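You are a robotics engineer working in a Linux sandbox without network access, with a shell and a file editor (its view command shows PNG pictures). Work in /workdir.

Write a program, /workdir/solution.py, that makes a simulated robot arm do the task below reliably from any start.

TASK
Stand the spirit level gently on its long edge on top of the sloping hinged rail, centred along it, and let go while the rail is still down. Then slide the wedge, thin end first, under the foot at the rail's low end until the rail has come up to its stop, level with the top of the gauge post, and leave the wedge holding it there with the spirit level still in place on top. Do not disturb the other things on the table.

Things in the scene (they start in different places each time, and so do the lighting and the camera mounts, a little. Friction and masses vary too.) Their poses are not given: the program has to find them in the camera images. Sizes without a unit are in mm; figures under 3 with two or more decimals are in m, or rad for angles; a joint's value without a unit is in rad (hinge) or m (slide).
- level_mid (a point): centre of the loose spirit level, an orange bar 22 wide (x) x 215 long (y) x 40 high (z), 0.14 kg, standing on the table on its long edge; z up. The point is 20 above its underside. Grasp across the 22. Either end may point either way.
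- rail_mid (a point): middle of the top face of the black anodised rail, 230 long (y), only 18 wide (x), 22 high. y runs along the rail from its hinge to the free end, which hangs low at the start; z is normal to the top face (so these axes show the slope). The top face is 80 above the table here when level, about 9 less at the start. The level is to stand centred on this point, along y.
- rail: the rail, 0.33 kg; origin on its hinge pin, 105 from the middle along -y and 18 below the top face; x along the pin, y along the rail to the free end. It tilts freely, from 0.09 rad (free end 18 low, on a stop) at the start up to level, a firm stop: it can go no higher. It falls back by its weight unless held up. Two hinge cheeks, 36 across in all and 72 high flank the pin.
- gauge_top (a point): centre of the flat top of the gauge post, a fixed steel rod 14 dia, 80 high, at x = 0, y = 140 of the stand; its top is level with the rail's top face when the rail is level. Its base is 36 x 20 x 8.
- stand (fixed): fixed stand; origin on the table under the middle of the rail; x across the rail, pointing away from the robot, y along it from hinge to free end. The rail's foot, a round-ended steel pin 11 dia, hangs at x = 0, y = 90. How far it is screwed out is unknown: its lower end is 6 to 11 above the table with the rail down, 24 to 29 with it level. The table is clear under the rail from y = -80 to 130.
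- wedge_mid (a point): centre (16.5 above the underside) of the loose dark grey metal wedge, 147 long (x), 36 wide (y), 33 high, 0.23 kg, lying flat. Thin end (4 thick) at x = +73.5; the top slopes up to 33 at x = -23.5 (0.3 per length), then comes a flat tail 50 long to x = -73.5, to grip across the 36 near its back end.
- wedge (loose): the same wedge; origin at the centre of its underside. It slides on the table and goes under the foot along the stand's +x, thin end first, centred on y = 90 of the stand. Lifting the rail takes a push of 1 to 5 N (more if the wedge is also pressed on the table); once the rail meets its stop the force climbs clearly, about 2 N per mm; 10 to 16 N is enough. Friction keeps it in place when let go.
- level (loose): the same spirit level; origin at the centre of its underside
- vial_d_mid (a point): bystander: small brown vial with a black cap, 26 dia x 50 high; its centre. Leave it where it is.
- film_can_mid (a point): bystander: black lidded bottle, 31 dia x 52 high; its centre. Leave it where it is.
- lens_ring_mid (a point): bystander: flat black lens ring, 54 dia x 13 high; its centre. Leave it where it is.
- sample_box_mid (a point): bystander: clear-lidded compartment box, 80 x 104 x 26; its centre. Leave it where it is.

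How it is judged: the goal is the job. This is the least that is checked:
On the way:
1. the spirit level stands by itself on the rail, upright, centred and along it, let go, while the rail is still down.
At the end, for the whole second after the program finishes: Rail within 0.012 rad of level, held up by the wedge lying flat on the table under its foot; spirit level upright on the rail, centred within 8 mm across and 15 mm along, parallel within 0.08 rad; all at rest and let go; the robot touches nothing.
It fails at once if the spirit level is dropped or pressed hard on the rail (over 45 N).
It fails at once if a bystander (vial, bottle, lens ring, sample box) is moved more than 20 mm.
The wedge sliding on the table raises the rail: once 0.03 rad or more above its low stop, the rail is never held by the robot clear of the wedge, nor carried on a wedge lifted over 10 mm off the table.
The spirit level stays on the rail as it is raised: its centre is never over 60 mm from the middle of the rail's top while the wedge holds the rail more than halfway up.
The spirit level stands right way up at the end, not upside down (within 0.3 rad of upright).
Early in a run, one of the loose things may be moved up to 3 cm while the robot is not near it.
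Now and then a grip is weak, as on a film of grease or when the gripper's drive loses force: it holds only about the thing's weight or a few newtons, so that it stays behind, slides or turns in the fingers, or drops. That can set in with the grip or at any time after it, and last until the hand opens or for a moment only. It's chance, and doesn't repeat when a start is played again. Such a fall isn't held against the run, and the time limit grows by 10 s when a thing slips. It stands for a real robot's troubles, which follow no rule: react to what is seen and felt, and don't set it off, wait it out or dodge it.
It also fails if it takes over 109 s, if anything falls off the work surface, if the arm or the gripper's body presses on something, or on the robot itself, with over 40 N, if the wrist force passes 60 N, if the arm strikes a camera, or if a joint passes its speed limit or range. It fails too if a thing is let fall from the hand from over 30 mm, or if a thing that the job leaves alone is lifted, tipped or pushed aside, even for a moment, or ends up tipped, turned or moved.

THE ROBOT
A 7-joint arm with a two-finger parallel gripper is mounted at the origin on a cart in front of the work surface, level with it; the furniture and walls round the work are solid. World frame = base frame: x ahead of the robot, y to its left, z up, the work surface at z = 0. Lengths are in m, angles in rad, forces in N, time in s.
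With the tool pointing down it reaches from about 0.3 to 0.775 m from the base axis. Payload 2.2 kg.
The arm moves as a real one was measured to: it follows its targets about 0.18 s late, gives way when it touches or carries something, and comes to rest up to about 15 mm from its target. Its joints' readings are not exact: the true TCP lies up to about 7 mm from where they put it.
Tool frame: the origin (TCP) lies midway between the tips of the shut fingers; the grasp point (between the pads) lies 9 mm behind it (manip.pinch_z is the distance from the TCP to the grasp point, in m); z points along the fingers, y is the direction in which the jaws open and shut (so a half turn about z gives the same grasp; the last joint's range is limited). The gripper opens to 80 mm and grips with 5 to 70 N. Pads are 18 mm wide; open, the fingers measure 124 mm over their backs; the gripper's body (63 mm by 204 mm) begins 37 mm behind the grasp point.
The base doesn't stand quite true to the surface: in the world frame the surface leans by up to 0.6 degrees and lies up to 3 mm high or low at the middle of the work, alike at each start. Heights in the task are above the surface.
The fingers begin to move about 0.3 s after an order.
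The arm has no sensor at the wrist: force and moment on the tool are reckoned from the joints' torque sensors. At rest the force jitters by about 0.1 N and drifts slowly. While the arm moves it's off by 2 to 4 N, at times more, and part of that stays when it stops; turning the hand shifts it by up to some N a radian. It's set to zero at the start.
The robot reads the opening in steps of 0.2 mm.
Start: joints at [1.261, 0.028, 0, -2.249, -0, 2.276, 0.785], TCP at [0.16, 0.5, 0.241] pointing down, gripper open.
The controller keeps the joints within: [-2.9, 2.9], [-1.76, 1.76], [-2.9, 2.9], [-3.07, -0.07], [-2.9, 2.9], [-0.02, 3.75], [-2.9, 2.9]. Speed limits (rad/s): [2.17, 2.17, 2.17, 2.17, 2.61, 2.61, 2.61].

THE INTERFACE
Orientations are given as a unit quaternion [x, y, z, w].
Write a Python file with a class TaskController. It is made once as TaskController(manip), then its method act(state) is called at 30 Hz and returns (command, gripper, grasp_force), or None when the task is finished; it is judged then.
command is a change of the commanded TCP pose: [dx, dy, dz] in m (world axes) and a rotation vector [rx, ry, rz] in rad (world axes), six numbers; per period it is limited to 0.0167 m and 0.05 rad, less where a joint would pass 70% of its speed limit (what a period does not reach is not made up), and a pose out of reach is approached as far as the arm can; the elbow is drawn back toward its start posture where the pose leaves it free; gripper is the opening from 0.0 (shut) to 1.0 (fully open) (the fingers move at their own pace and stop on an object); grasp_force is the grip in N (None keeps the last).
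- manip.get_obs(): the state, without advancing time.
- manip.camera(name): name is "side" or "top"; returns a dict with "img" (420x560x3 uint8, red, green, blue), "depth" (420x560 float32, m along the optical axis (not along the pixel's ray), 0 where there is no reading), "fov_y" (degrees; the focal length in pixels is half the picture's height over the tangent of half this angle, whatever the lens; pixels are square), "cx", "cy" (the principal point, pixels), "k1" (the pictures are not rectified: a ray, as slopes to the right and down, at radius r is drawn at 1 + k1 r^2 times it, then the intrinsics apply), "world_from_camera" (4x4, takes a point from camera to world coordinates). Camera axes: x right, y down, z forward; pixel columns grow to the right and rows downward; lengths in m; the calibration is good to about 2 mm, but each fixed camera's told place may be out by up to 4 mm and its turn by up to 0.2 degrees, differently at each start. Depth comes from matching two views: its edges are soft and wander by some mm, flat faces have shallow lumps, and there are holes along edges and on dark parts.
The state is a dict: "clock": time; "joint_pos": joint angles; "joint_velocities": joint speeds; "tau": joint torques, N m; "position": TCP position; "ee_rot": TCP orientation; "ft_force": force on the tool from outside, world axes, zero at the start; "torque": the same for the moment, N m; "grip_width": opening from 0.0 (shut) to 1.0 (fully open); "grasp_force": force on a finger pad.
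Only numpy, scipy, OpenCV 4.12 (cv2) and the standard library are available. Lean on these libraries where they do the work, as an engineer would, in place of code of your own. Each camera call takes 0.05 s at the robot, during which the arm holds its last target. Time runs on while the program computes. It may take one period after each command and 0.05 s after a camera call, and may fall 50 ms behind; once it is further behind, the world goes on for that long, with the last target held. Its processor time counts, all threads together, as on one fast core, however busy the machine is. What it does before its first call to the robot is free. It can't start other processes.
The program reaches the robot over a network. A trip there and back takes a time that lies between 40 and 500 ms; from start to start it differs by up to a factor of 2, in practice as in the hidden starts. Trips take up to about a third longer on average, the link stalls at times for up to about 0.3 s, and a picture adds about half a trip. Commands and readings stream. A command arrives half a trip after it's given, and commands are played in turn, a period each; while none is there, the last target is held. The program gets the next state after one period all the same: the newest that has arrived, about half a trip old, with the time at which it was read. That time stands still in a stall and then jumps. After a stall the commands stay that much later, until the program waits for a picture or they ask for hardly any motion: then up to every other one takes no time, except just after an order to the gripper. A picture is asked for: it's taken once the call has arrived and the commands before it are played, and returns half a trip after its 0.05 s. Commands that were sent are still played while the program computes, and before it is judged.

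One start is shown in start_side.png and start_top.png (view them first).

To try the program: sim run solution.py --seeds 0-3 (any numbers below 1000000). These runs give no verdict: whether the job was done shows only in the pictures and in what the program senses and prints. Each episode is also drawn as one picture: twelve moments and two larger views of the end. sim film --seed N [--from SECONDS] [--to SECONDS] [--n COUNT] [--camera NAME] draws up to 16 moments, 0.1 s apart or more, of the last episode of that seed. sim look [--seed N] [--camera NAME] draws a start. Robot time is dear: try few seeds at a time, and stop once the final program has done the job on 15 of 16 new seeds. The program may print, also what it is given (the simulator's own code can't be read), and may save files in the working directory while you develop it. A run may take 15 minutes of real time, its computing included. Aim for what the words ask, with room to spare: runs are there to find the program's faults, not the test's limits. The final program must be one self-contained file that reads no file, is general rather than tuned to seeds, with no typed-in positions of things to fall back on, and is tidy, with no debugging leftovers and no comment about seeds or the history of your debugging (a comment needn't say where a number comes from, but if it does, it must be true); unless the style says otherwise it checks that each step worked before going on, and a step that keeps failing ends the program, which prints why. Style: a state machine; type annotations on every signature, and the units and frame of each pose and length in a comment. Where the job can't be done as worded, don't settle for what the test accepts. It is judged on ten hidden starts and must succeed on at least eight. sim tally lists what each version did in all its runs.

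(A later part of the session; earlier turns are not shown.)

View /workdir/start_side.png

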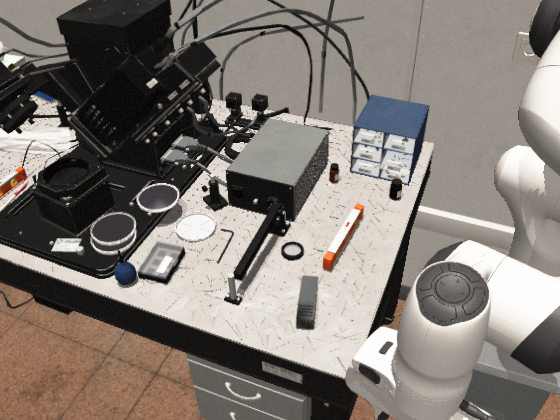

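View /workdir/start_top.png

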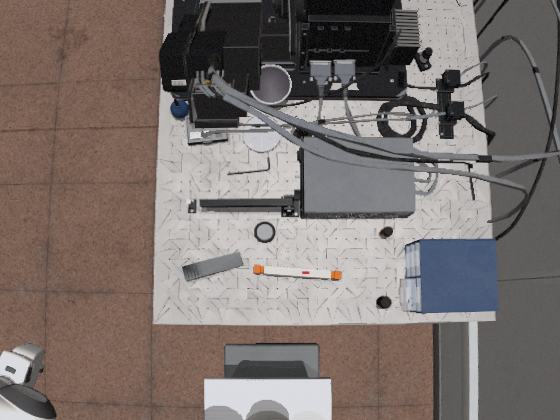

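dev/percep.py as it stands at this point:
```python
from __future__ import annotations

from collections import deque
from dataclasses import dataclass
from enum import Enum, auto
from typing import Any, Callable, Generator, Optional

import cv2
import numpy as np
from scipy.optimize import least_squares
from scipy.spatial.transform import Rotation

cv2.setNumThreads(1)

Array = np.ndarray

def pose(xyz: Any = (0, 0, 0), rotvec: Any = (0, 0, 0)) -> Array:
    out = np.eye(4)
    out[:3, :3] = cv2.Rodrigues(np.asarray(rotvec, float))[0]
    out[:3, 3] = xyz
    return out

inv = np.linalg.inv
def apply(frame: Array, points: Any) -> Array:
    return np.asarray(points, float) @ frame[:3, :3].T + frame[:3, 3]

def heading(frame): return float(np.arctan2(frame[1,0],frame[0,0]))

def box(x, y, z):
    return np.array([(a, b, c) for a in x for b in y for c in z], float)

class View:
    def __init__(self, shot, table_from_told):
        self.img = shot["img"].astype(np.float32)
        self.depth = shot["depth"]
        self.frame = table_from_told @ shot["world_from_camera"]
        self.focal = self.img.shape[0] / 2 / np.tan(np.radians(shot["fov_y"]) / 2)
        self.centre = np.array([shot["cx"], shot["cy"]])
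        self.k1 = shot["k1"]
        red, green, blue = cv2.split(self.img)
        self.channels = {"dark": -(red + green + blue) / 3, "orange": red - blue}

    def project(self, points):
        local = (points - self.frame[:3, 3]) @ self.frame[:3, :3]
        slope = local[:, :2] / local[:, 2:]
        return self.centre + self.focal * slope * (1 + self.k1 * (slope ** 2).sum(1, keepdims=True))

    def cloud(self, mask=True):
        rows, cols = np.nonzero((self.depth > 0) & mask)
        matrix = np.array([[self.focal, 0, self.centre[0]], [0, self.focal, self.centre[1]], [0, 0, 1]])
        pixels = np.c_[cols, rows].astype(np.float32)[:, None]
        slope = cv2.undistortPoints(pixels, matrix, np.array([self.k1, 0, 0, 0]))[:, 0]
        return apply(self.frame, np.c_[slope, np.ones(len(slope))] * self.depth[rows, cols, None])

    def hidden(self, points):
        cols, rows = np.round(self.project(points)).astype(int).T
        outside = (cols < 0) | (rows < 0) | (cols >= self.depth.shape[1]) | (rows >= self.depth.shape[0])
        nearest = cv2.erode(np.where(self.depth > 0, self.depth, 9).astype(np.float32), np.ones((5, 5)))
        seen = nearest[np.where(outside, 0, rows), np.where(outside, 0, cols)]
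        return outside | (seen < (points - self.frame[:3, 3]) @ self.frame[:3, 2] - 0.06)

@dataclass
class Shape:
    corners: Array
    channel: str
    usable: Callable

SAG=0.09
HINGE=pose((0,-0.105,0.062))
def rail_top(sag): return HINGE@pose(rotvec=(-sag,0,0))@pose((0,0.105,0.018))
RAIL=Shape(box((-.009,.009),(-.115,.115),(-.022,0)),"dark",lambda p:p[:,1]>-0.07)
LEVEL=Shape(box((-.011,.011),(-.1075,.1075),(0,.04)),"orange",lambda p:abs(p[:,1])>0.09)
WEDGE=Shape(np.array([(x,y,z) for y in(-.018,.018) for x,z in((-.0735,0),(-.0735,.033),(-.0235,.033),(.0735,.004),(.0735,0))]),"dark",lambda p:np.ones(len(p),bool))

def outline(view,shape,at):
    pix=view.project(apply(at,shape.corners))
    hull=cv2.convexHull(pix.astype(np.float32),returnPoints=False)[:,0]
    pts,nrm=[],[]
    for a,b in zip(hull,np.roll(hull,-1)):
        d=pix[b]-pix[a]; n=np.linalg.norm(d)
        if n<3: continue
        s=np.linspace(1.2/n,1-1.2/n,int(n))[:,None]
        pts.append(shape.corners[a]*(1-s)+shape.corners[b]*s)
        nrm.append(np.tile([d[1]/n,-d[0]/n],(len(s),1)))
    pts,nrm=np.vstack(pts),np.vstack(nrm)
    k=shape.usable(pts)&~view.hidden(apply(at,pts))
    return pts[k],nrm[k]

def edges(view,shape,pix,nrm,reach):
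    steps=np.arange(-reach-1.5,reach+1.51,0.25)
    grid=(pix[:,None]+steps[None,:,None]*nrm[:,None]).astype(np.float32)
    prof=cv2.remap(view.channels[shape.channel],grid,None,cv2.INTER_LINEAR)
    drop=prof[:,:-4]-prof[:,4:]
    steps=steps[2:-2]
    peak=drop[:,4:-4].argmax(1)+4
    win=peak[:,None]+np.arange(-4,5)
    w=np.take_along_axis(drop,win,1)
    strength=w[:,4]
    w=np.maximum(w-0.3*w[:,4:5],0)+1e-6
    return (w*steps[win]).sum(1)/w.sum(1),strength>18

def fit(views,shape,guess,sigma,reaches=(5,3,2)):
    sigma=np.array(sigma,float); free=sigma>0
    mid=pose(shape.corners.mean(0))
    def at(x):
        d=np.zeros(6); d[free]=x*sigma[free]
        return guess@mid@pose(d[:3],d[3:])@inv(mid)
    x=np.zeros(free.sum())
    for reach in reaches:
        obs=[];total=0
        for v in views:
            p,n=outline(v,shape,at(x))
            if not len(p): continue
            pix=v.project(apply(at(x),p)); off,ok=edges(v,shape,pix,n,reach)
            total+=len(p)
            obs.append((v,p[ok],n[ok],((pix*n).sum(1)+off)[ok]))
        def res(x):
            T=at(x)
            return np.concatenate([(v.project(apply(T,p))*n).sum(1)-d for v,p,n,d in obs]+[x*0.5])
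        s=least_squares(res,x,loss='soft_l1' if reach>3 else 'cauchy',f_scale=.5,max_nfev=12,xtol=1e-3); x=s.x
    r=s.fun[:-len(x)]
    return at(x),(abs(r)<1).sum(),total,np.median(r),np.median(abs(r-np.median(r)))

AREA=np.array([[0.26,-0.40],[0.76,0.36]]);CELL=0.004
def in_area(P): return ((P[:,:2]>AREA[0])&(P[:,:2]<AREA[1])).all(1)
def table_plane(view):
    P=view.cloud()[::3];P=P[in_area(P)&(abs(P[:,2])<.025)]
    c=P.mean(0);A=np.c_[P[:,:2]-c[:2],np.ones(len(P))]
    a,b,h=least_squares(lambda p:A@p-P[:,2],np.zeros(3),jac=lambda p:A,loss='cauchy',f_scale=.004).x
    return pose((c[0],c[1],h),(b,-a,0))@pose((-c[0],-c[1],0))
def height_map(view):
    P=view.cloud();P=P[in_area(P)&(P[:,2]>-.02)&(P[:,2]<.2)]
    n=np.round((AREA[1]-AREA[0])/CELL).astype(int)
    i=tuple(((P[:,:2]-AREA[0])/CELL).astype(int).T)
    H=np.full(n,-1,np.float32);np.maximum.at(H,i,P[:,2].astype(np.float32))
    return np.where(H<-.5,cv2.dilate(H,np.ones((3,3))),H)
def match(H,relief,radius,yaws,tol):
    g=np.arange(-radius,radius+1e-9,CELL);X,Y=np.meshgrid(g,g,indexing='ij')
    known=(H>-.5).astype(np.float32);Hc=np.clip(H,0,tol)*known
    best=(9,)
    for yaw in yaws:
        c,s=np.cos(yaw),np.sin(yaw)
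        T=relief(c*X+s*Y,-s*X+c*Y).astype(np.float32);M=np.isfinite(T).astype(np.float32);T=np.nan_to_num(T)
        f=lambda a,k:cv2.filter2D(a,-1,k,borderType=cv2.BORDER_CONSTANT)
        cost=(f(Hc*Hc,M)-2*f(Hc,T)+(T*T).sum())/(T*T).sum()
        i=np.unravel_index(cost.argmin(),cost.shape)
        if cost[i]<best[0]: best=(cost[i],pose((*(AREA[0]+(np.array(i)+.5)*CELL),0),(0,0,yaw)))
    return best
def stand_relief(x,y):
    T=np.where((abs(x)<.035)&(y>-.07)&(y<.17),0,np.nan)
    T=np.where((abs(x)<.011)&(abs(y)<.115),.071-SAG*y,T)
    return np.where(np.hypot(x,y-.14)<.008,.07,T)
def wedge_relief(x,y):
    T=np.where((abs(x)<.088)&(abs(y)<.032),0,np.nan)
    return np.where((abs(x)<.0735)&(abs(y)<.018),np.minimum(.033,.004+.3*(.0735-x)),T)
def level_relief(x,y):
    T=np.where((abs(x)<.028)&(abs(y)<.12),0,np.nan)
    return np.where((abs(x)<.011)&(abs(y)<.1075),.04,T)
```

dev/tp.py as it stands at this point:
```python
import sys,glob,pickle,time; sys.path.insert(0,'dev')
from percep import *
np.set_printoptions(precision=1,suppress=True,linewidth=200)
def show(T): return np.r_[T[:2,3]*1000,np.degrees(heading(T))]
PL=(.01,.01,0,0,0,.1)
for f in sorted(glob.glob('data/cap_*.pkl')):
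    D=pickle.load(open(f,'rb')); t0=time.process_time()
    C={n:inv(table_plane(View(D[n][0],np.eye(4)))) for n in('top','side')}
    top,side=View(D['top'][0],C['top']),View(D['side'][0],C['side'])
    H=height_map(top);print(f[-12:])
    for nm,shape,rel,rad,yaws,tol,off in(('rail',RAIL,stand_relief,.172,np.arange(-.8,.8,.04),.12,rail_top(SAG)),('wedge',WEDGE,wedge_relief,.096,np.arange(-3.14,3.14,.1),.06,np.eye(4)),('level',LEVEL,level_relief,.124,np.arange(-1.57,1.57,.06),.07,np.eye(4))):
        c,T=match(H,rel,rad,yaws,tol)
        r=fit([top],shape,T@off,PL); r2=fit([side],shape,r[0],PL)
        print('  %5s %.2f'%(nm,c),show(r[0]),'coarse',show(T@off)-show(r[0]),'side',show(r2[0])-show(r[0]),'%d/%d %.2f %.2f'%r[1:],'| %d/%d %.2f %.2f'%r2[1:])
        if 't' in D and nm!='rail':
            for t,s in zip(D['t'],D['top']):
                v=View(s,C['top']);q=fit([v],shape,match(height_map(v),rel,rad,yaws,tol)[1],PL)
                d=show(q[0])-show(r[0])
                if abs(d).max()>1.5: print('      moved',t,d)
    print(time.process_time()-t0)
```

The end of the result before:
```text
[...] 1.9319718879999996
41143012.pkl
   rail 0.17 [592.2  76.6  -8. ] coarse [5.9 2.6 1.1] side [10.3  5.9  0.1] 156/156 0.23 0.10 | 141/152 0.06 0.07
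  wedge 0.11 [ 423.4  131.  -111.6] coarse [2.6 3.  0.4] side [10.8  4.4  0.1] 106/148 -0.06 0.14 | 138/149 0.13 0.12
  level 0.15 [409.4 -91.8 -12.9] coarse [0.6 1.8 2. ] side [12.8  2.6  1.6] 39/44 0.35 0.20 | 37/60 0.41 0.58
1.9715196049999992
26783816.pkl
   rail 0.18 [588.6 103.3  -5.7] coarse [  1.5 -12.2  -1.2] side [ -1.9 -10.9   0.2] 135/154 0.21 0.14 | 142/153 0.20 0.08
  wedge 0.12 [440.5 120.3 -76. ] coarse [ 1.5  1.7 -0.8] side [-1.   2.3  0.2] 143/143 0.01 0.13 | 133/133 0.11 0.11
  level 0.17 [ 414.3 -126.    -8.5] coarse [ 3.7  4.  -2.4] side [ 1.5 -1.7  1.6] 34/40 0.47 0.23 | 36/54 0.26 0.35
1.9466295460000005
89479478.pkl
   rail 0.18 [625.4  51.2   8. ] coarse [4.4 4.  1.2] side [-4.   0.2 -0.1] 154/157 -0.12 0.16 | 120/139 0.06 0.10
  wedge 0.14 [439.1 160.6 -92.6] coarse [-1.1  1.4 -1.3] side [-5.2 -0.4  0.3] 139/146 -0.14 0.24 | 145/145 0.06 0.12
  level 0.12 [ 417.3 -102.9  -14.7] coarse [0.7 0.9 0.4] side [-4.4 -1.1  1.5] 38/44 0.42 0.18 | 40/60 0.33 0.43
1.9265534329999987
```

```bash
cd /workdir; python3 - <<'E'
s=open('dev/percep.py').read()
s=s.replace("""    peak=drop[:,4:-4].argmax(1)+4
""","""    core=drop[:,4:-4]
    crest=(core>=drop[:,3:-5])&(core>=drop[:,5:-3])&(core>np.maximum(.4*core.max(1,keepdims=True),18))
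    peak=crest.argmax(1)+4
""").replace("strength>18","crest.any(1)").replace("reaches=(5,3,2)","reaches=(6,4,2)").replace("if reach>3","if reach>2")
open('dev/percep.py','w').write(s)
s=open('dev/tp.py').read()
s=s.replace("if 't' in D and nm","OV.append(np.hstack([ov(top,shape,r[0]),ov(side,shape,r2[0])])) if nm==sys.argv[1] else 0\n        if 0 and nm")
s=s.replace("PL=(","""OV=[]
def ov(v,shape,T,Z=4,S=56):
    c=v.project(apply(T,shape.corners)).mean(0).astype(int)-S
    im=cv2.resize(np.ascontiguousarray(v.img[c[1]:c[1]+2*S,c[0]:c[0]+2*S,::-1]).astype(np.uint8),None,fx=Z,fy=Z,interpolation=0)
    p,n=outline(v,shape,T);pix=v.project(apply(T,p));o,k=edges(v,shape,pix,n,2)
    for q in pix: cv2.circle(im,tuple(((q-c+.5)*Z).astype(int).tolist()),0,(255,0,0),2)
    for q in (pix+o[:,None]*n)[k]: cv2.circle(im,tuple(((q-c+.5)*Z).astype(int).tolist()),0,(0,255,0),1)
    return im
PL=(""")+"cv2.imwrite('pics/h.png',np.vstack([np.hstack(OV[i:i+2]) for i in (0,2,4)]))\n"
open('dev/tp.py','w').write(s)
E
OMP_NUM_THREADS=1 python3 dev/tp.py rail | grep -E "rail|wedge"
```

View /workdir/pics/h.png

```text
   rail 0.16 [609.5  61.1  -8.3] coarse [ 4.7  2.1 -0.8] side [-4.   2.1 -0.1] 154/156 0.16 0.12 | 139/149 0.13 0.07
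  wedge 0.11 [441.1 160.8 -71.9] coarse [0.9 1.2 0.8] side [-4.8  1.4 -0.4] 146/146 -0.19 0.12 | 132/135 -0.16 0.18
   rail 0.16 [590.9  63.1  -6.9] coarse [ 3.2  0.1 -0. ] side [ 2.4  4.5 -0.2] 148/155 0.01 0.13 | 137/147 0.17 0.08
  wedge 0.12 [428.4 113.5 -86.1] coarse [1.6 0.5 3.6] side [ 2.1  4.6 -0.3] 140/143 -0.29 0.19 | 133/133 -0.04 0.17
   rail 0.19 [578.4  56.3   1.7] coarse [3.5 2.9 0.6] side [ 0.1  2.9 -0.3] 134/156 -0.17 0.27 | 131/143 0.10 0.09
  wedge 0.11 [ 434.6  117.2 -114.6] coarse [-0.6  0.8 -2.2] side [-0.4  3.2  0.1] 142/143 -0.11 0.16 | 147/147 0.20 0.09
   rail 0.16 [597.9  93.1   7.7] coarse [3.9 2.1 1.5] side [ 2.4 -7.7 -0.1] 157/157 0.17 0.10 | 123/141 0.15 0.11
  wedge 0.11 [ 441.9  143.6 -119.1] coarse [ 0.1  2.4 -3.5] side [ 3.2 -7.7 -0.1] 103/146 -0.25 0.33 | 137/150 0.04 0.16
   rail 0.15 [618.   70.6  -7.4] coarse [ 4.2  4.5 -1.7] side [ 4.6 -0.4  0.1] 156/156 0.20 0.10 | 131/147 0.09 0.10
  wedge 0.14 [440.1 123.2 -92. ] coarse [1.9 2.8 3.8] side [ 4.5 -2.5 -0.2] 145/146 -0.16 0.27 | 133/133 0.04 0.12
   rail 0.18 [615.3 105.3  -3.9] coarse [ 6.8 13.9 -0.7] side [1.2 3.8 0.4] 142/153 0.11 0.20 | 129/153 0.15 0.07
  wedge 0.13 [432.3 113.3 -68.9] coarse [1.7 0.7 3.6] side [ 1.  -1.9  0.2] 142/143 -0.14 0.19 | 124/131 -0.13 0.20
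   rail 0.18 [582.3  65.3   2. ] coarse [3.6 1.9 0.3] side [-1.  -2.4 -0.2] 151/156 0.04 0.20 | 122/141 0.07 0.09
  wedge 0.10 [ 426.2  117.9 -115.6] coarse [-0.2  4.1 -1.3] side [-1.2 -2.2  0.4] 143/147 -0.20 0.18 | 146/146 0.18 0.09
   rail 0.17 [597.1  79.6   6.6] coarse [4.7 3.6 0.2] side [-0.1  3.  -0.4] 153/154 0.12 0.13 | 125/142 0.12 0.12
  wedge 0.12 [427.7 118.  -76.7] coarse [ 2.3  0.  -0.1] side [-0.   3.9 -0.5] 139/143 -0.17 0.15 | 130/131 -0.03 0.18
   rail 0.21 [623.7  62.2   4.6] coarse [ 2.2  5.  -0. ] side [-3.6  4.4  0.3] 155/155 0.28 0.12 | 127/142 0.12 0.12
  wedge 0.14 [450.8 175.4 -97.9] coarse [ 3.2 -1.4  3.9] side [-3.9  2.6 -0.1] 129/143 -0.25 0.14 | 144/147 -0.02 0.15
   rail 0.19 [594.5  75.6  -1.6] coarse [ 3.6  3.6 -0.7] side [-2.6  2.8 -0.3] 151/158 -0.01 0.10 | 137/149 0.23 0.11
  wedge 0.11 [445.9 137.  -89.5] coarse [0.1 1.  1.3] side [-2.3  3.6 -0.3] 144/146 -0.19 0.14 | 141/141 0.09 0.13
   rail 0.21 [622.9  60.5  -5.9] coarse [ 7.2 10.7 -1. ] side [-0.4  4.1 -0.3] 154/154 -0.02 0.21 | 129/145 0.13 0.10
  wedge 0.12 [441.9 171.  -71.1] coarse [ 0.1 -1.   0. ] side [-1.2  3.8  0.1] 140/143 -0.20 0.18 | 114/134 -0.24 0.22
   rail 0.17 [592.2  76.6  -8. ] coarse [5.9 2.6 1.1] side [10.3  5.9  0.1] 156/156 0.24 0.10 | 141/152 0.07 0.07
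  wedge 0.11 [ 423.4  131.1 -111.6] coarse [2.6 2.9 0.4] side [10.8  4.3  0.2] 107/148 -0.01 0.13 | 147/149 0.15 0.12
   rail 0.18 [587.4  89.8  -5.6] coarse [ 2.7  1.4 -1.2] side [-0.7  2.6  0.2] 154/154 0.25 0.12 | 142/153 0.21 0.08
  wedge 0.12 [440.5 120.3 -76. ] coarse [ 1.5  1.7 -0.8] side [-0.9  2.1  0.2] 142/143 0.02 0.12 | 133/133 0.13 0.12
   rail 0.18 [625.5  51.2   8. ] coarse [4.3 4.  1.1] side [-4.1  0.3 -0.1] 156/157 -0.09 0.15 | 120/139 0.06 0.09
  wedge 0.14 [439.1 160.6 -92.6] coarse [-1.1  1.4 -1.3] side [-5.2 -0.5  0.3] 139/146 -0.15 0.24 | 145/145 0.07 0.11
```

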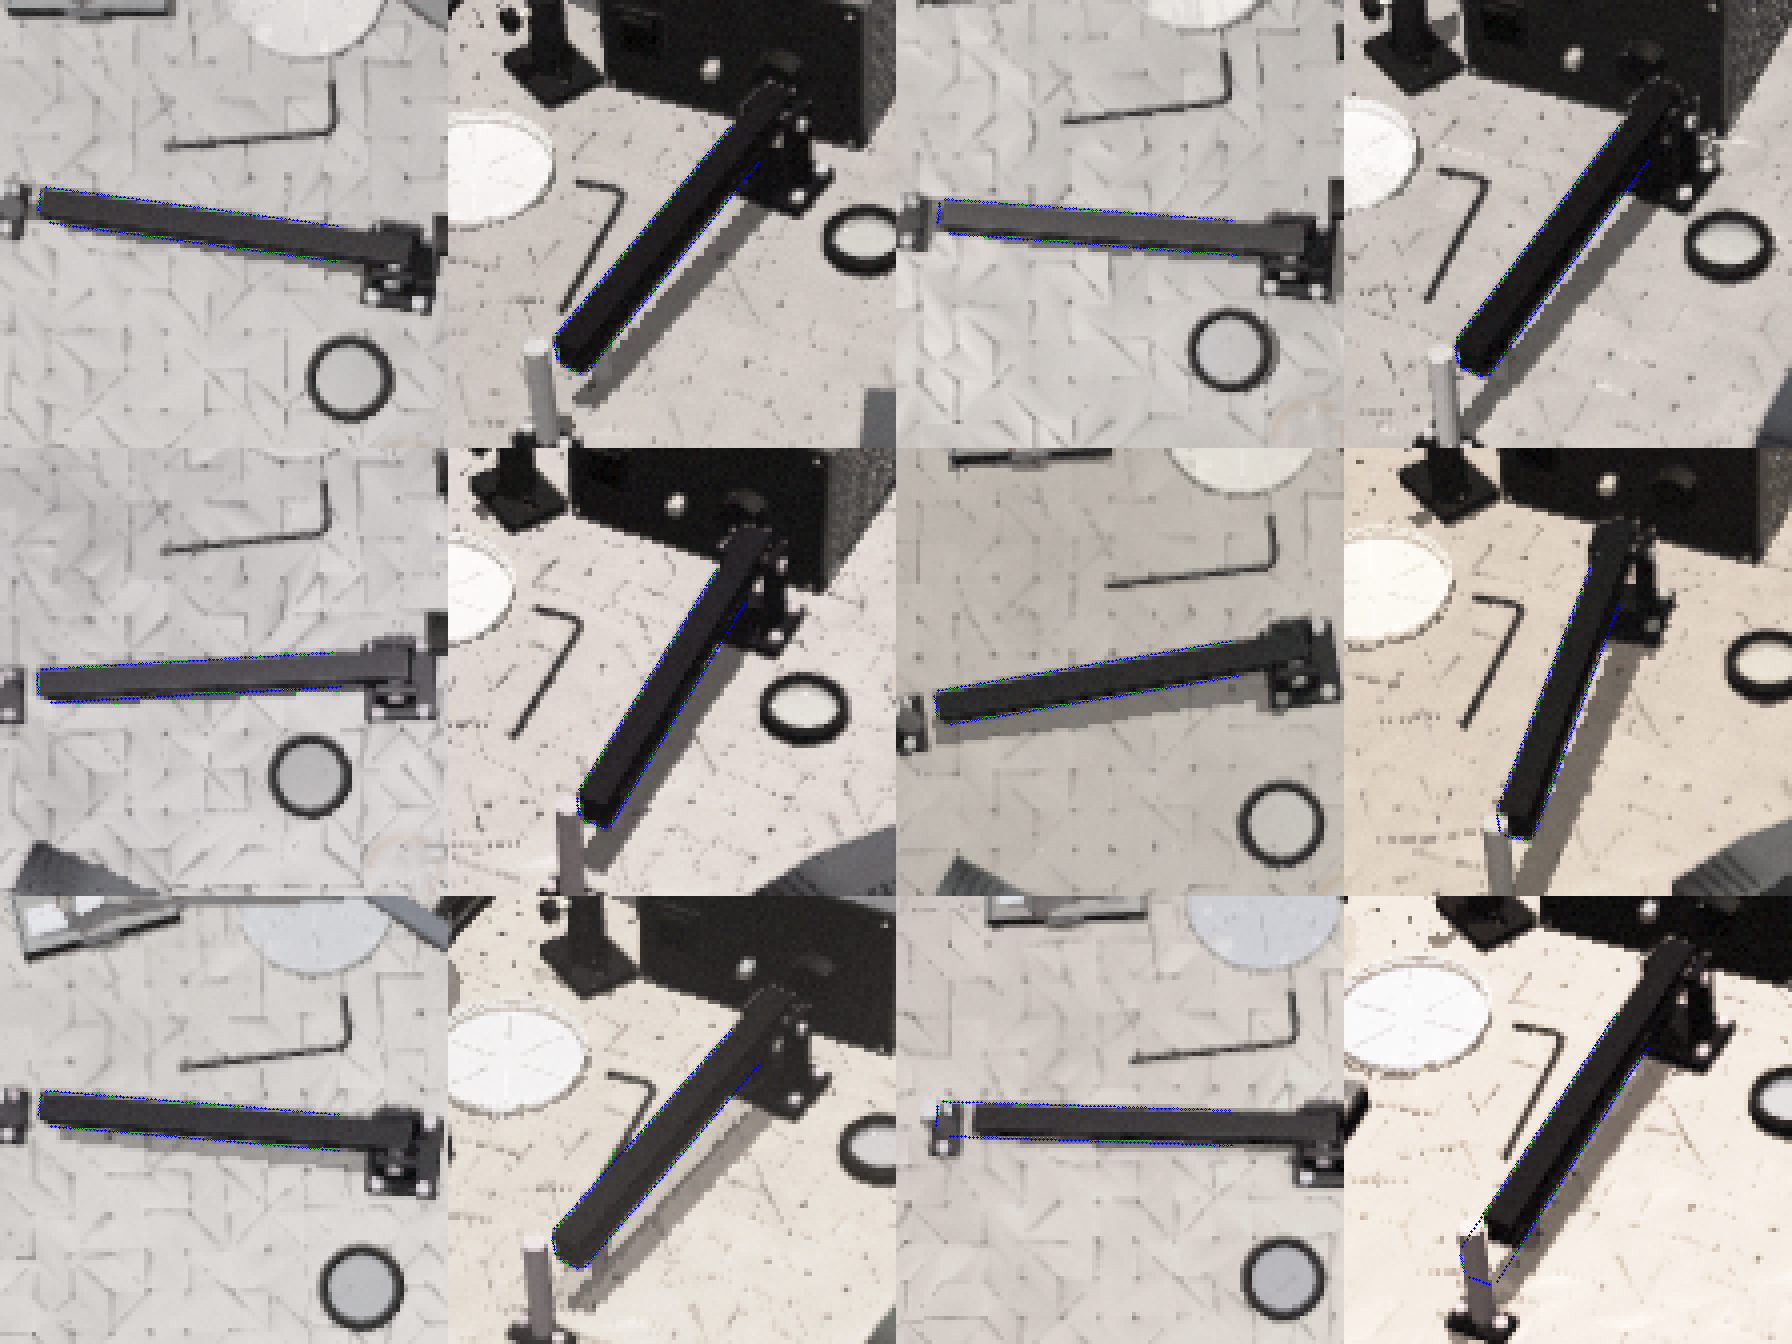

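```bash
cd /workdir; cat >> dev/percep.py <<'E'
def find_rail(top,H):
    c,T=match(H,stand_relief,.172,np.arange(-.8,.8,.04),.12)
    T=fit([top],RAIL,T@rail_top(SAG),(.01,0,0,0,0,.1),(6,4))[0]
    ys=np.arange(.04,.18,.0005)
    line=top.project(apply(T,np.outer(ys,(0,1,0)))).astype(np.float32)
    prof=-cv2.remap(top.channels['dark'],line[None],None,cv2.INTER_LINEAR)[0]
    end=ys[np.argmax(prof>np.median(prof[:40])+35)]
    return fit([top],RAIL,T@pose((0,end-.115,0)),(.01,.01,0,0,0,.1),(3,2))
E
cat > dev/tl.py <<'E'
import sys,glob,pickle,time; sys.path.insert(0,'dev')
from percep import *
exec(open('dev/tp.py').read().split('PL=(')[0])
PL=(.01,.01,0,0,0,.1)
S=[]
for f in sorted(glob.glob('data/cap_*.pkl')):
    D=pickle.load(open(f,'rb'))
    C={n:inv(table_plane(View(D[n][0],np.eye(4)))) for n in('top','side')}
    top,side=View(D['top'][0],C['top']),View(D['side'][0],C['side'])
    H=height_map(top); r=find_rail(top,H); r2=fit([side],RAIL,r[0],PL)
    side=View(D['side'][0],pose(np.r_[(r[0]-r2[0])[:2,3],0])@C['side'])
    print(show(r[0]),show(r2[0])-show(r[0]),r[1:3],r2[1:3])
    S.append((top,side,match(H,level_relief,.124,np.arange(-1.57,1.57,.06),.07)[1]))
for w,l,z0,z1,u in((.011,.1075,0,.04,.09),(.012,.1085,0,.04,.093),(.012,.1085,-.001,.041,.093),(.012,.108,0,.04,.096),(.0125,.108,0,.04,.093)):
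    sh=Shape(box((-w,w),(-l,l),(z0,z1)),'orange',lambda p:abs(p[:,1])>u); out=[];OV=[]
    for top,side,T in S:
        r=fit([top],sh,T,PL); r2=fit([side],sh,r[0],PL); r3=fit([top,side],sh,r[0],(.01,.01,.01,.1,.03,.1))
        d=inv(r[0])@r3[0]
        out.append(np.r_[show(r2[0])-show(r[0]),r[3]*10,r2[3]*10,r[4]*10,r2[4]*10,d[:3,3]*1000,Rotation.from_matrix(d[:3,:3]).as_rotvec()*1000])
        OV.append(np.hstack([ov(top,sh,r[0],4),ov(side,sh,r[0],8,28)]))
    print(w,l,np.mean(out,0),np.std(out,0))
    if u==.096: cv2.imwrite('pics/h.png',np.vstack([np.hstack(OV[i:i+2]) for i in (0,2,4)]))
E
OMP_NUM_THREADS=1 python3 dev/tl.py
```

View /workdir/pics/h.png

```text
[609.5  61.   -8.3] [-4.   2.2 -0.1] (np.int64(154), 156) (np.int64(139), 149)
[593.7  86.6  -6.9] [ -0.4 -19.   -0.1] (np.int64(140), 154) (np.int64(137), 147)
[578.4  56.2   1.7] [ 0.1  3.  -0.3] (np.int64(133), 156) (np.int64(131), 143)
[598.   93.    7.7] [ 2.3 -7.6 -0.1] (np.int64(157), 157) (np.int64(124), 141)
[618.   70.6  -7.4] [ 4.6 -0.3  0.1] (np.int64(156), 156) (np.int64(131), 147)
[613.8  82.3  -3.9] [0.9 0.8 0.3] (np.int64(154), 154) (np.int64(138), 149)
[582.3  65.3   2. ] [-0.9 -2.4 -0.2] (np.int64(151), 156) (np.int64(123), 141)
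[597.1  79.6   6.6] [-0.1  3.1 -0.3] (np.int64(153), 154) (np.int64(125), 142)
[623.7  62.2   4.6] [-3.6  4.4  0.3] (np.int64(155), 155) (np.int64(126), 142)
[594.5  75.6  -1.6] [-2.6  2.8 -0.3] (np.int64(151), 158) (np.int64(137), 149)
[622.9  60.5  -5.9] [-0.3  4.1 -0.3] (np.int64(154), 154) (np.int64(129), 145)
[592.2  76.6  -8. ] [10.3  5.9  0.1] (np.int64(156), 156) (np.int64(141), 152)
[587.4  89.8  -5.7] [-0.7  2.6  0.2] (np.int64(154), 154) (np.int64(142), 153)
[625.5  51.2   8. ] [-4.1  0.2 -0.1] (np.int64(156), 157) (np.int64(120), 139)
0.011 0.1075 [  1.2  -2.4   0.8   4.5   2.6   1.8   3.2   2.1  -0.5  -1.1  33.2 -64.5   4.1] [ 1.1  6.3  0.6  0.6  0.8  0.8  1.   1.2  1.   5.9  7.8 27.6 10.2]
0.012 0.1085 [  2.4  -2.7   1.3   5.8   2.4   5.4   3.1   3.4  -1.1  -1.9  41.8 -69.5  10.6] [ 1.5  6.1  1.   2.3  2.5  1.2  1.6  1.8  1.7  5.6  7.9 47.6 14.5]
0.012 0.1085 [  2.5  -3.2   1.1   6.1   1.6   5.7   2.8   3.1  -1.2  -2.2  52.8 -59.4   9.3] [ 1.1  6.   1.3  2.3  1.8  1.4  1.4  1.7  2.   5.5  7.9 45.1 18.4]
0.012 0.108 [  2.2  -2.6   1.3   6.3   2.1   4.5   2.8   2.   -0.8  -1.6  38.4 -16.3  20.9] [ 1.4  6.1  1.2  1.6  1.9  1.1  1.5  1.5  1.5  5.7  7.6 18.8 19.6]
0.0125 0.108 [ 2.6 -3.   1.5  5.7  2.4  4.8  3.   2.4 -1.2 -1.5 39.  -9.  26.3] [ 1.7  6.1  1.4  1.6  3.2  1.1  1.4  1.9  1.5  5.6  7.7 24.8 20.6]
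```

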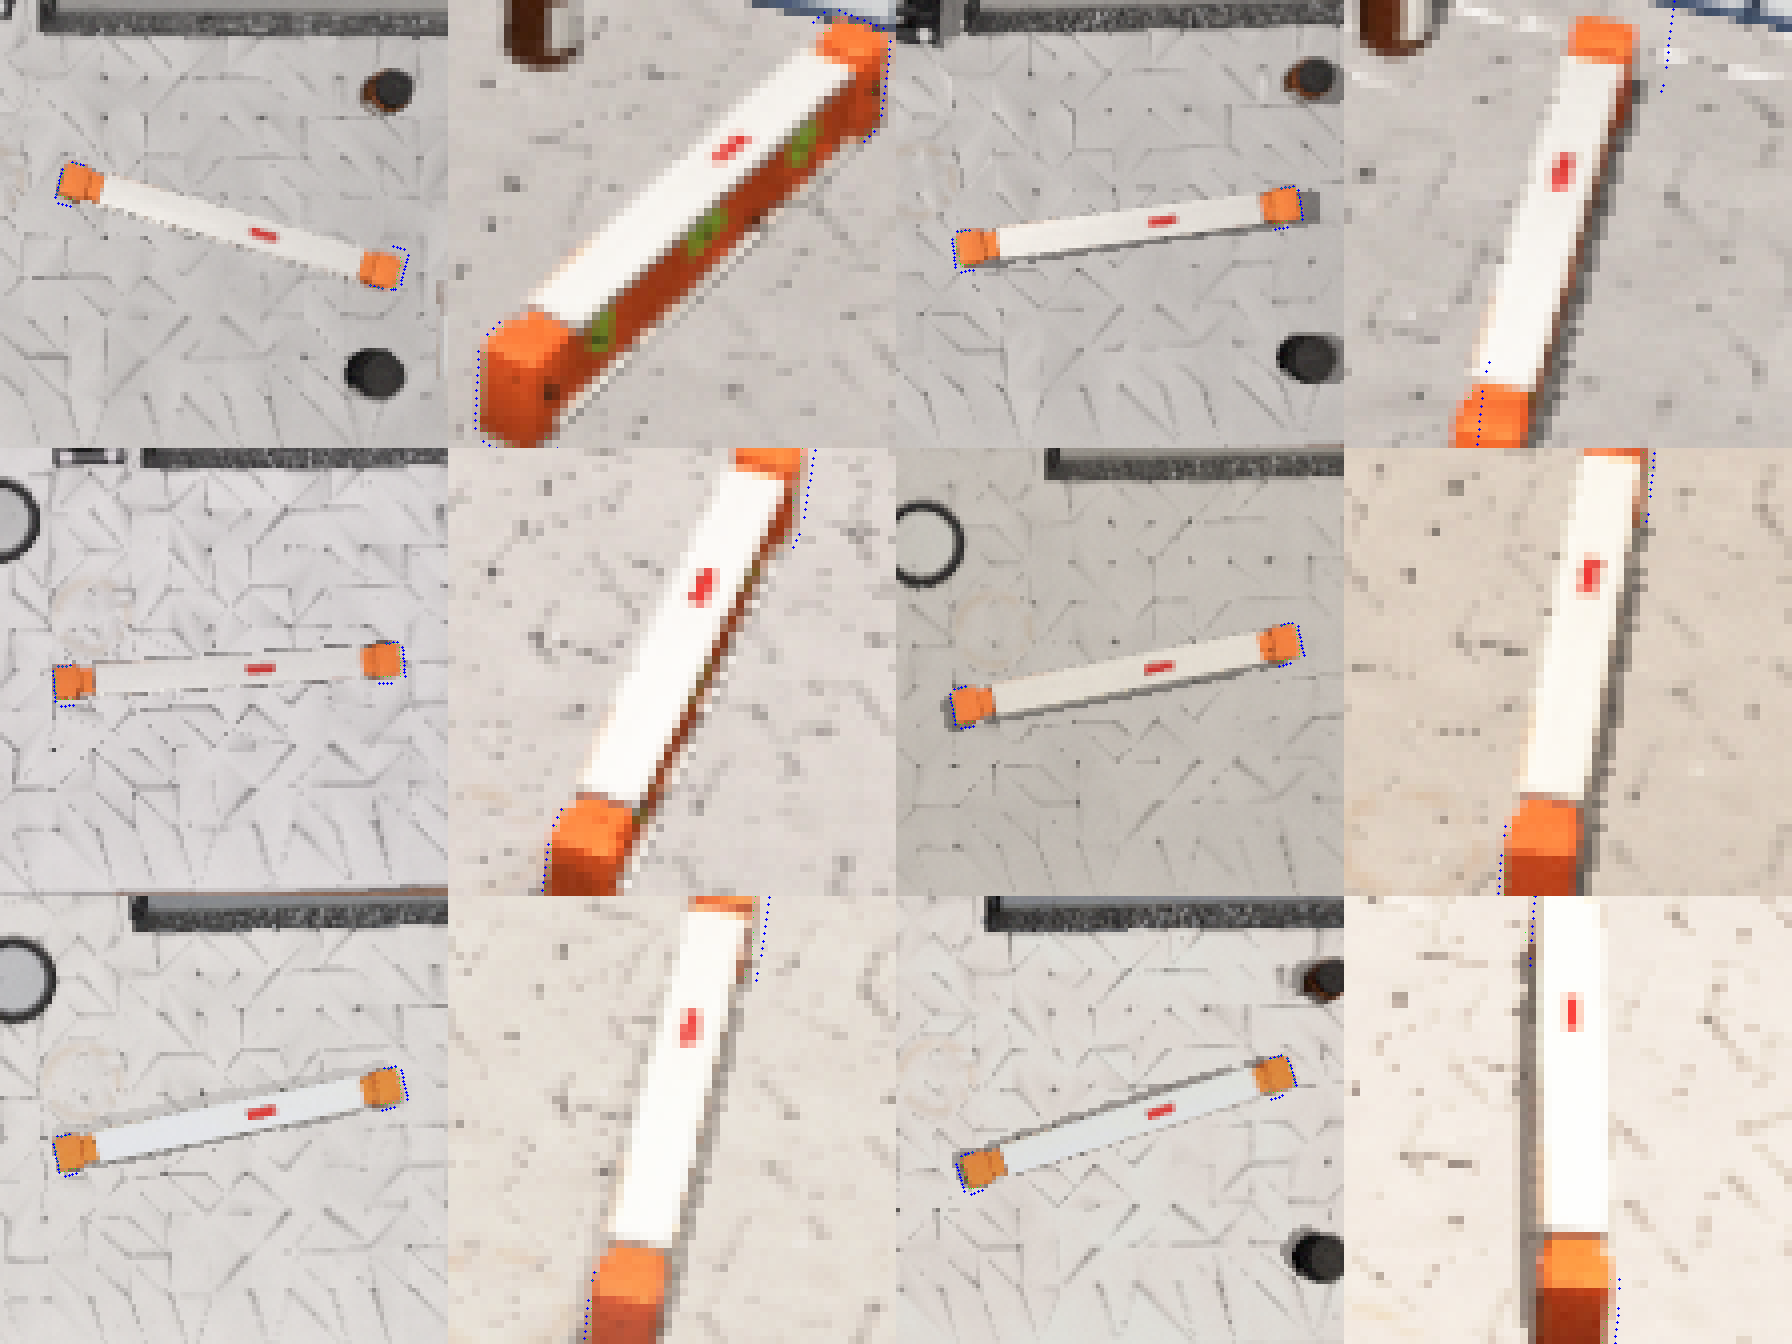

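```bash
cd /workdir; python3 - <<'E'
s=open('dev/percep.py').read()
s=s.replace("    end=ys[np.argmax(prof>np.median(prof[:40])+35)]","    i=np.argmax(prof>np.median(prof[:40])+15);end=ys[i];print(round(end,3),prof[:i].max().round(),prof[i-20:i+60:4].astype(int))")
s=s.replace("    return np.where(np.hypot","    T=np.where((abs(x)<.018)&(abs(y+.105)<.012),.072,T)\n    T=np.where((abs(x)<.035)&(y>.12)&(y<.13),np.nan,T)\n    return np.where(np.hypot")
open('dev/percep.py','w').write(s)
s=open('dev/tl.py').read()
a=s.index('for w,l');b=s.index(' out=[]')
s=s[:a]+"""def cham(w,l,z0,z1,c): return np.vstack([box((-w,w),(-l+c,l-c),(z0+c,z1-c)),box((-w+c,w-c),(-l,l),(z0+c,z1-c)),box((-w+c,w-c),(-l+c,l-c),(z0,z1))])
for w,l,z0,z1,c,u in((.010,.1065,0.001,.039,0,.09),(.0105,.1065,0.001,.038,0,.09),(.0102,.1065,0.002,.038,0,.09),(.011,.1075,0,.04,.002,.09),(.011,.1075,0,.04,.003,.09),(.0105,.107,0,.039,.002,.091),(.0105,.107,0.001,.039,.002,.096)):
    sh=Shape(cham(w,l,z0,z1,c) if c else box((-w,w),(-l,l),(z0,z1)),'orange',lambda p:abs(p[:,1])>u);"""+s[b:]
open('dev/tl.py','w').write(s)
E
OMP_NUM_THREADS=1 python3 dev/tl.py
```

```text
0.111 72.0 [ 60  60  60  59  62  80 130 161 158 117  42  50  68  87 105 110 117 151 188 206]
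[609.5  61.1  -8.3] [-4.   2.1 -0.1] (np.int64(154), 156) (np.int64(139), 149)
0.116 102.0 [ 89  89  92  80  91 106 111  91  68  62  66  70  79  83  84  96 150 190 209 216]
[590.9  63.1  -6.9] [ 2.4  4.5 -0.2] (np.int64(148), 155) (np.int64(137), 147)
0.111 88.0 [ 70  71  70  71  69  99 145 186 199 175 110  48  64  74  80  83  92 133 178 199]
[578.4  56.3   1.7] [ 0.1  3.  -0.3] (np.int64(135), 156) (np.int64(131), 143)
0.113 54.0 [ 43  41  42  43  47  59 152 177 179 156  78  53  57  84 111 100  97 133 174 193]
[598.   93.    7.7] [ 2.3 -7.6 -0.1] (np.int64(157), 157) (np.int64(124), 141)
0.109 61.0 [ 54  52  52  55  57  82 176 190 153  98  54  56  69  88  98  84  78 139 194 220]
[618.   70.6  -7.5] [ 4.6 -0.3  0.1] (np.int64(156), 156) (np.int64(131), 147)
0.109 73.0 [ 52  54  54  53  52  79 140 183 173 114  76  62  73 114 108  95  92 118 179 203]
[614.4  82.8  -3.9] [ 1.7 -1.8  0.2] (np.int64(154), 154) (np.int64(137), 148)
0.112 75.0 [ 68  65  62  63  64  82 108 132 146 126  88  56  61  72  84  87  96 133 191 216]
[582.3  65.3   2.1] [-1.  -2.4 -0.2] (np.int64(151), 156) (np.int64(122), 141)
0.11 93.0 [ 82  81  79  79  78 101 139 180 191 154 111  83  84  89 100 102  97 116 157 192]
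[597.1  79.6   6.6] [-0.1  3.1 -0.3] (np.int64(153), 154) (np.int64(125), 142)
0.101 76.0 [ 60  60  59  59  60  94 164 198 199 175 131  67  77  95 104 104  96 142 178 198]
[623.5  62.1   4.6] [-3.8  5.1  0.3] (np.int64(155), 155) (np.int64(126), 142)
0.106 70.0 [ 55  53  55  56  61  77 139 164 159 124  68  64  63  66  68  64  69 129 174 192]
[594.4  75.5  -1.6] [-2.8  3.2 -0.3] (np.int64(148), 158) (np.int64(137), 149)
0.102 90.0 [ 72  72  72  75  76 100 145 182 168 132  95  80  88 108 121 123 122 141 163 181]
[622.9  60.5  -5.9] [-0.3  4.1 -0.3] (np.int64(154), 154) (np.int64(129), 145)
0.104 68.0 [ 55  55  53  53  59  76 112 110  84  57  49  57  83 100  99  97 109 148 187 202]
[592.1  76.5  -8. ] [10.1  6.5  0.1] (np.int64(156), 156) (np.int64(141), 152)
0.113 54.0 [ 47  48  48  47  48  73 166 190 158 105  64  74  83  90  92  91  91 132 197 215]
[587.4  89.8  -5.7] [-0.7  2.6  0.2] (np.int64(154), 154) (np.int64(142), 153)
0.111 86.0 [ 78  79  77  78  80 101 156 183 189 175 145  93  90  97 108 118 122 154 179 193]
[625.5  51.2   8. ] [-4.1  0.3 -0.1] (np.int64(156), 157) (np.int64(120), 139)
0.01 0.1065 [  0.1  -1.5   0.3   0.8   1.7   1.2   1.9   0.2   0.3   1.   14.6 -18.    3.1] [ 0.8  1.2  0.3  0.7  0.9  0.3  0.5  0.6  0.2  1.2  3.1 19.3  2.7]
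0.0105 0.1065 [  0.2  -1.8   0.5   2.    1.7   1.9   1.6   0.6   0.2   1.4  10.  -37.6   3.8] [ 0.7  1.2  0.4  0.6  0.6  0.6  0.4  0.8  0.1  1.2  2.8 27.   2.4]
0.0102 0.1065 [  0.   -1.1   0.3   1.1   0.9   1.4   1.4   0.4   0.1   0.9   4.5 -24.8   2.9] [ 0.7  1.2  0.3  0.6  0.6  0.5  0.2  0.6  0.2  1.2  3.  18.4  2.3]
0.011 0.1075 [  0.7  -1.5   0.6   3.9   2.2   1.6   2.    2.   -0.1   0.5  15.  -71.5   5.3] [ 0.8  1.1  0.4  0.5  0.7  0.5  0.5  0.8  0.4  1.1  3.3 21.6  2.4]
0.011 0.1075 [  0.3  -0.9   0.5   3.8   1.4   1.4   1.3   1.6  -0.1   0.4   6.5 -64.    4.6] [ 0.8  1.2  0.3  0.4  0.7  0.5  0.4  0.7  0.3  1.1  3.  16.7  1.8]
0.0105 0.107 [  0.2  -1.4   0.3   2.2   1.    1.2   1.2   0.5   0.1   1.2   5.6 -30.    2.9] [ 0.7  1.2  0.2  0.5  0.6  0.3  0.3  0.7  0.2  1.2  2.8 18.   2.1]
0.0105 0.107 [  0.1  -0.8   0.3   1.7   0.3   1.    1.2   0.3   0.    0.7   0.8 -17.7   3.4] [ 0.8  1.2  0.2  0.7  0.5  0.3  0.3  0.5  0.2  1.2  3.1 11.2  2.9]
```

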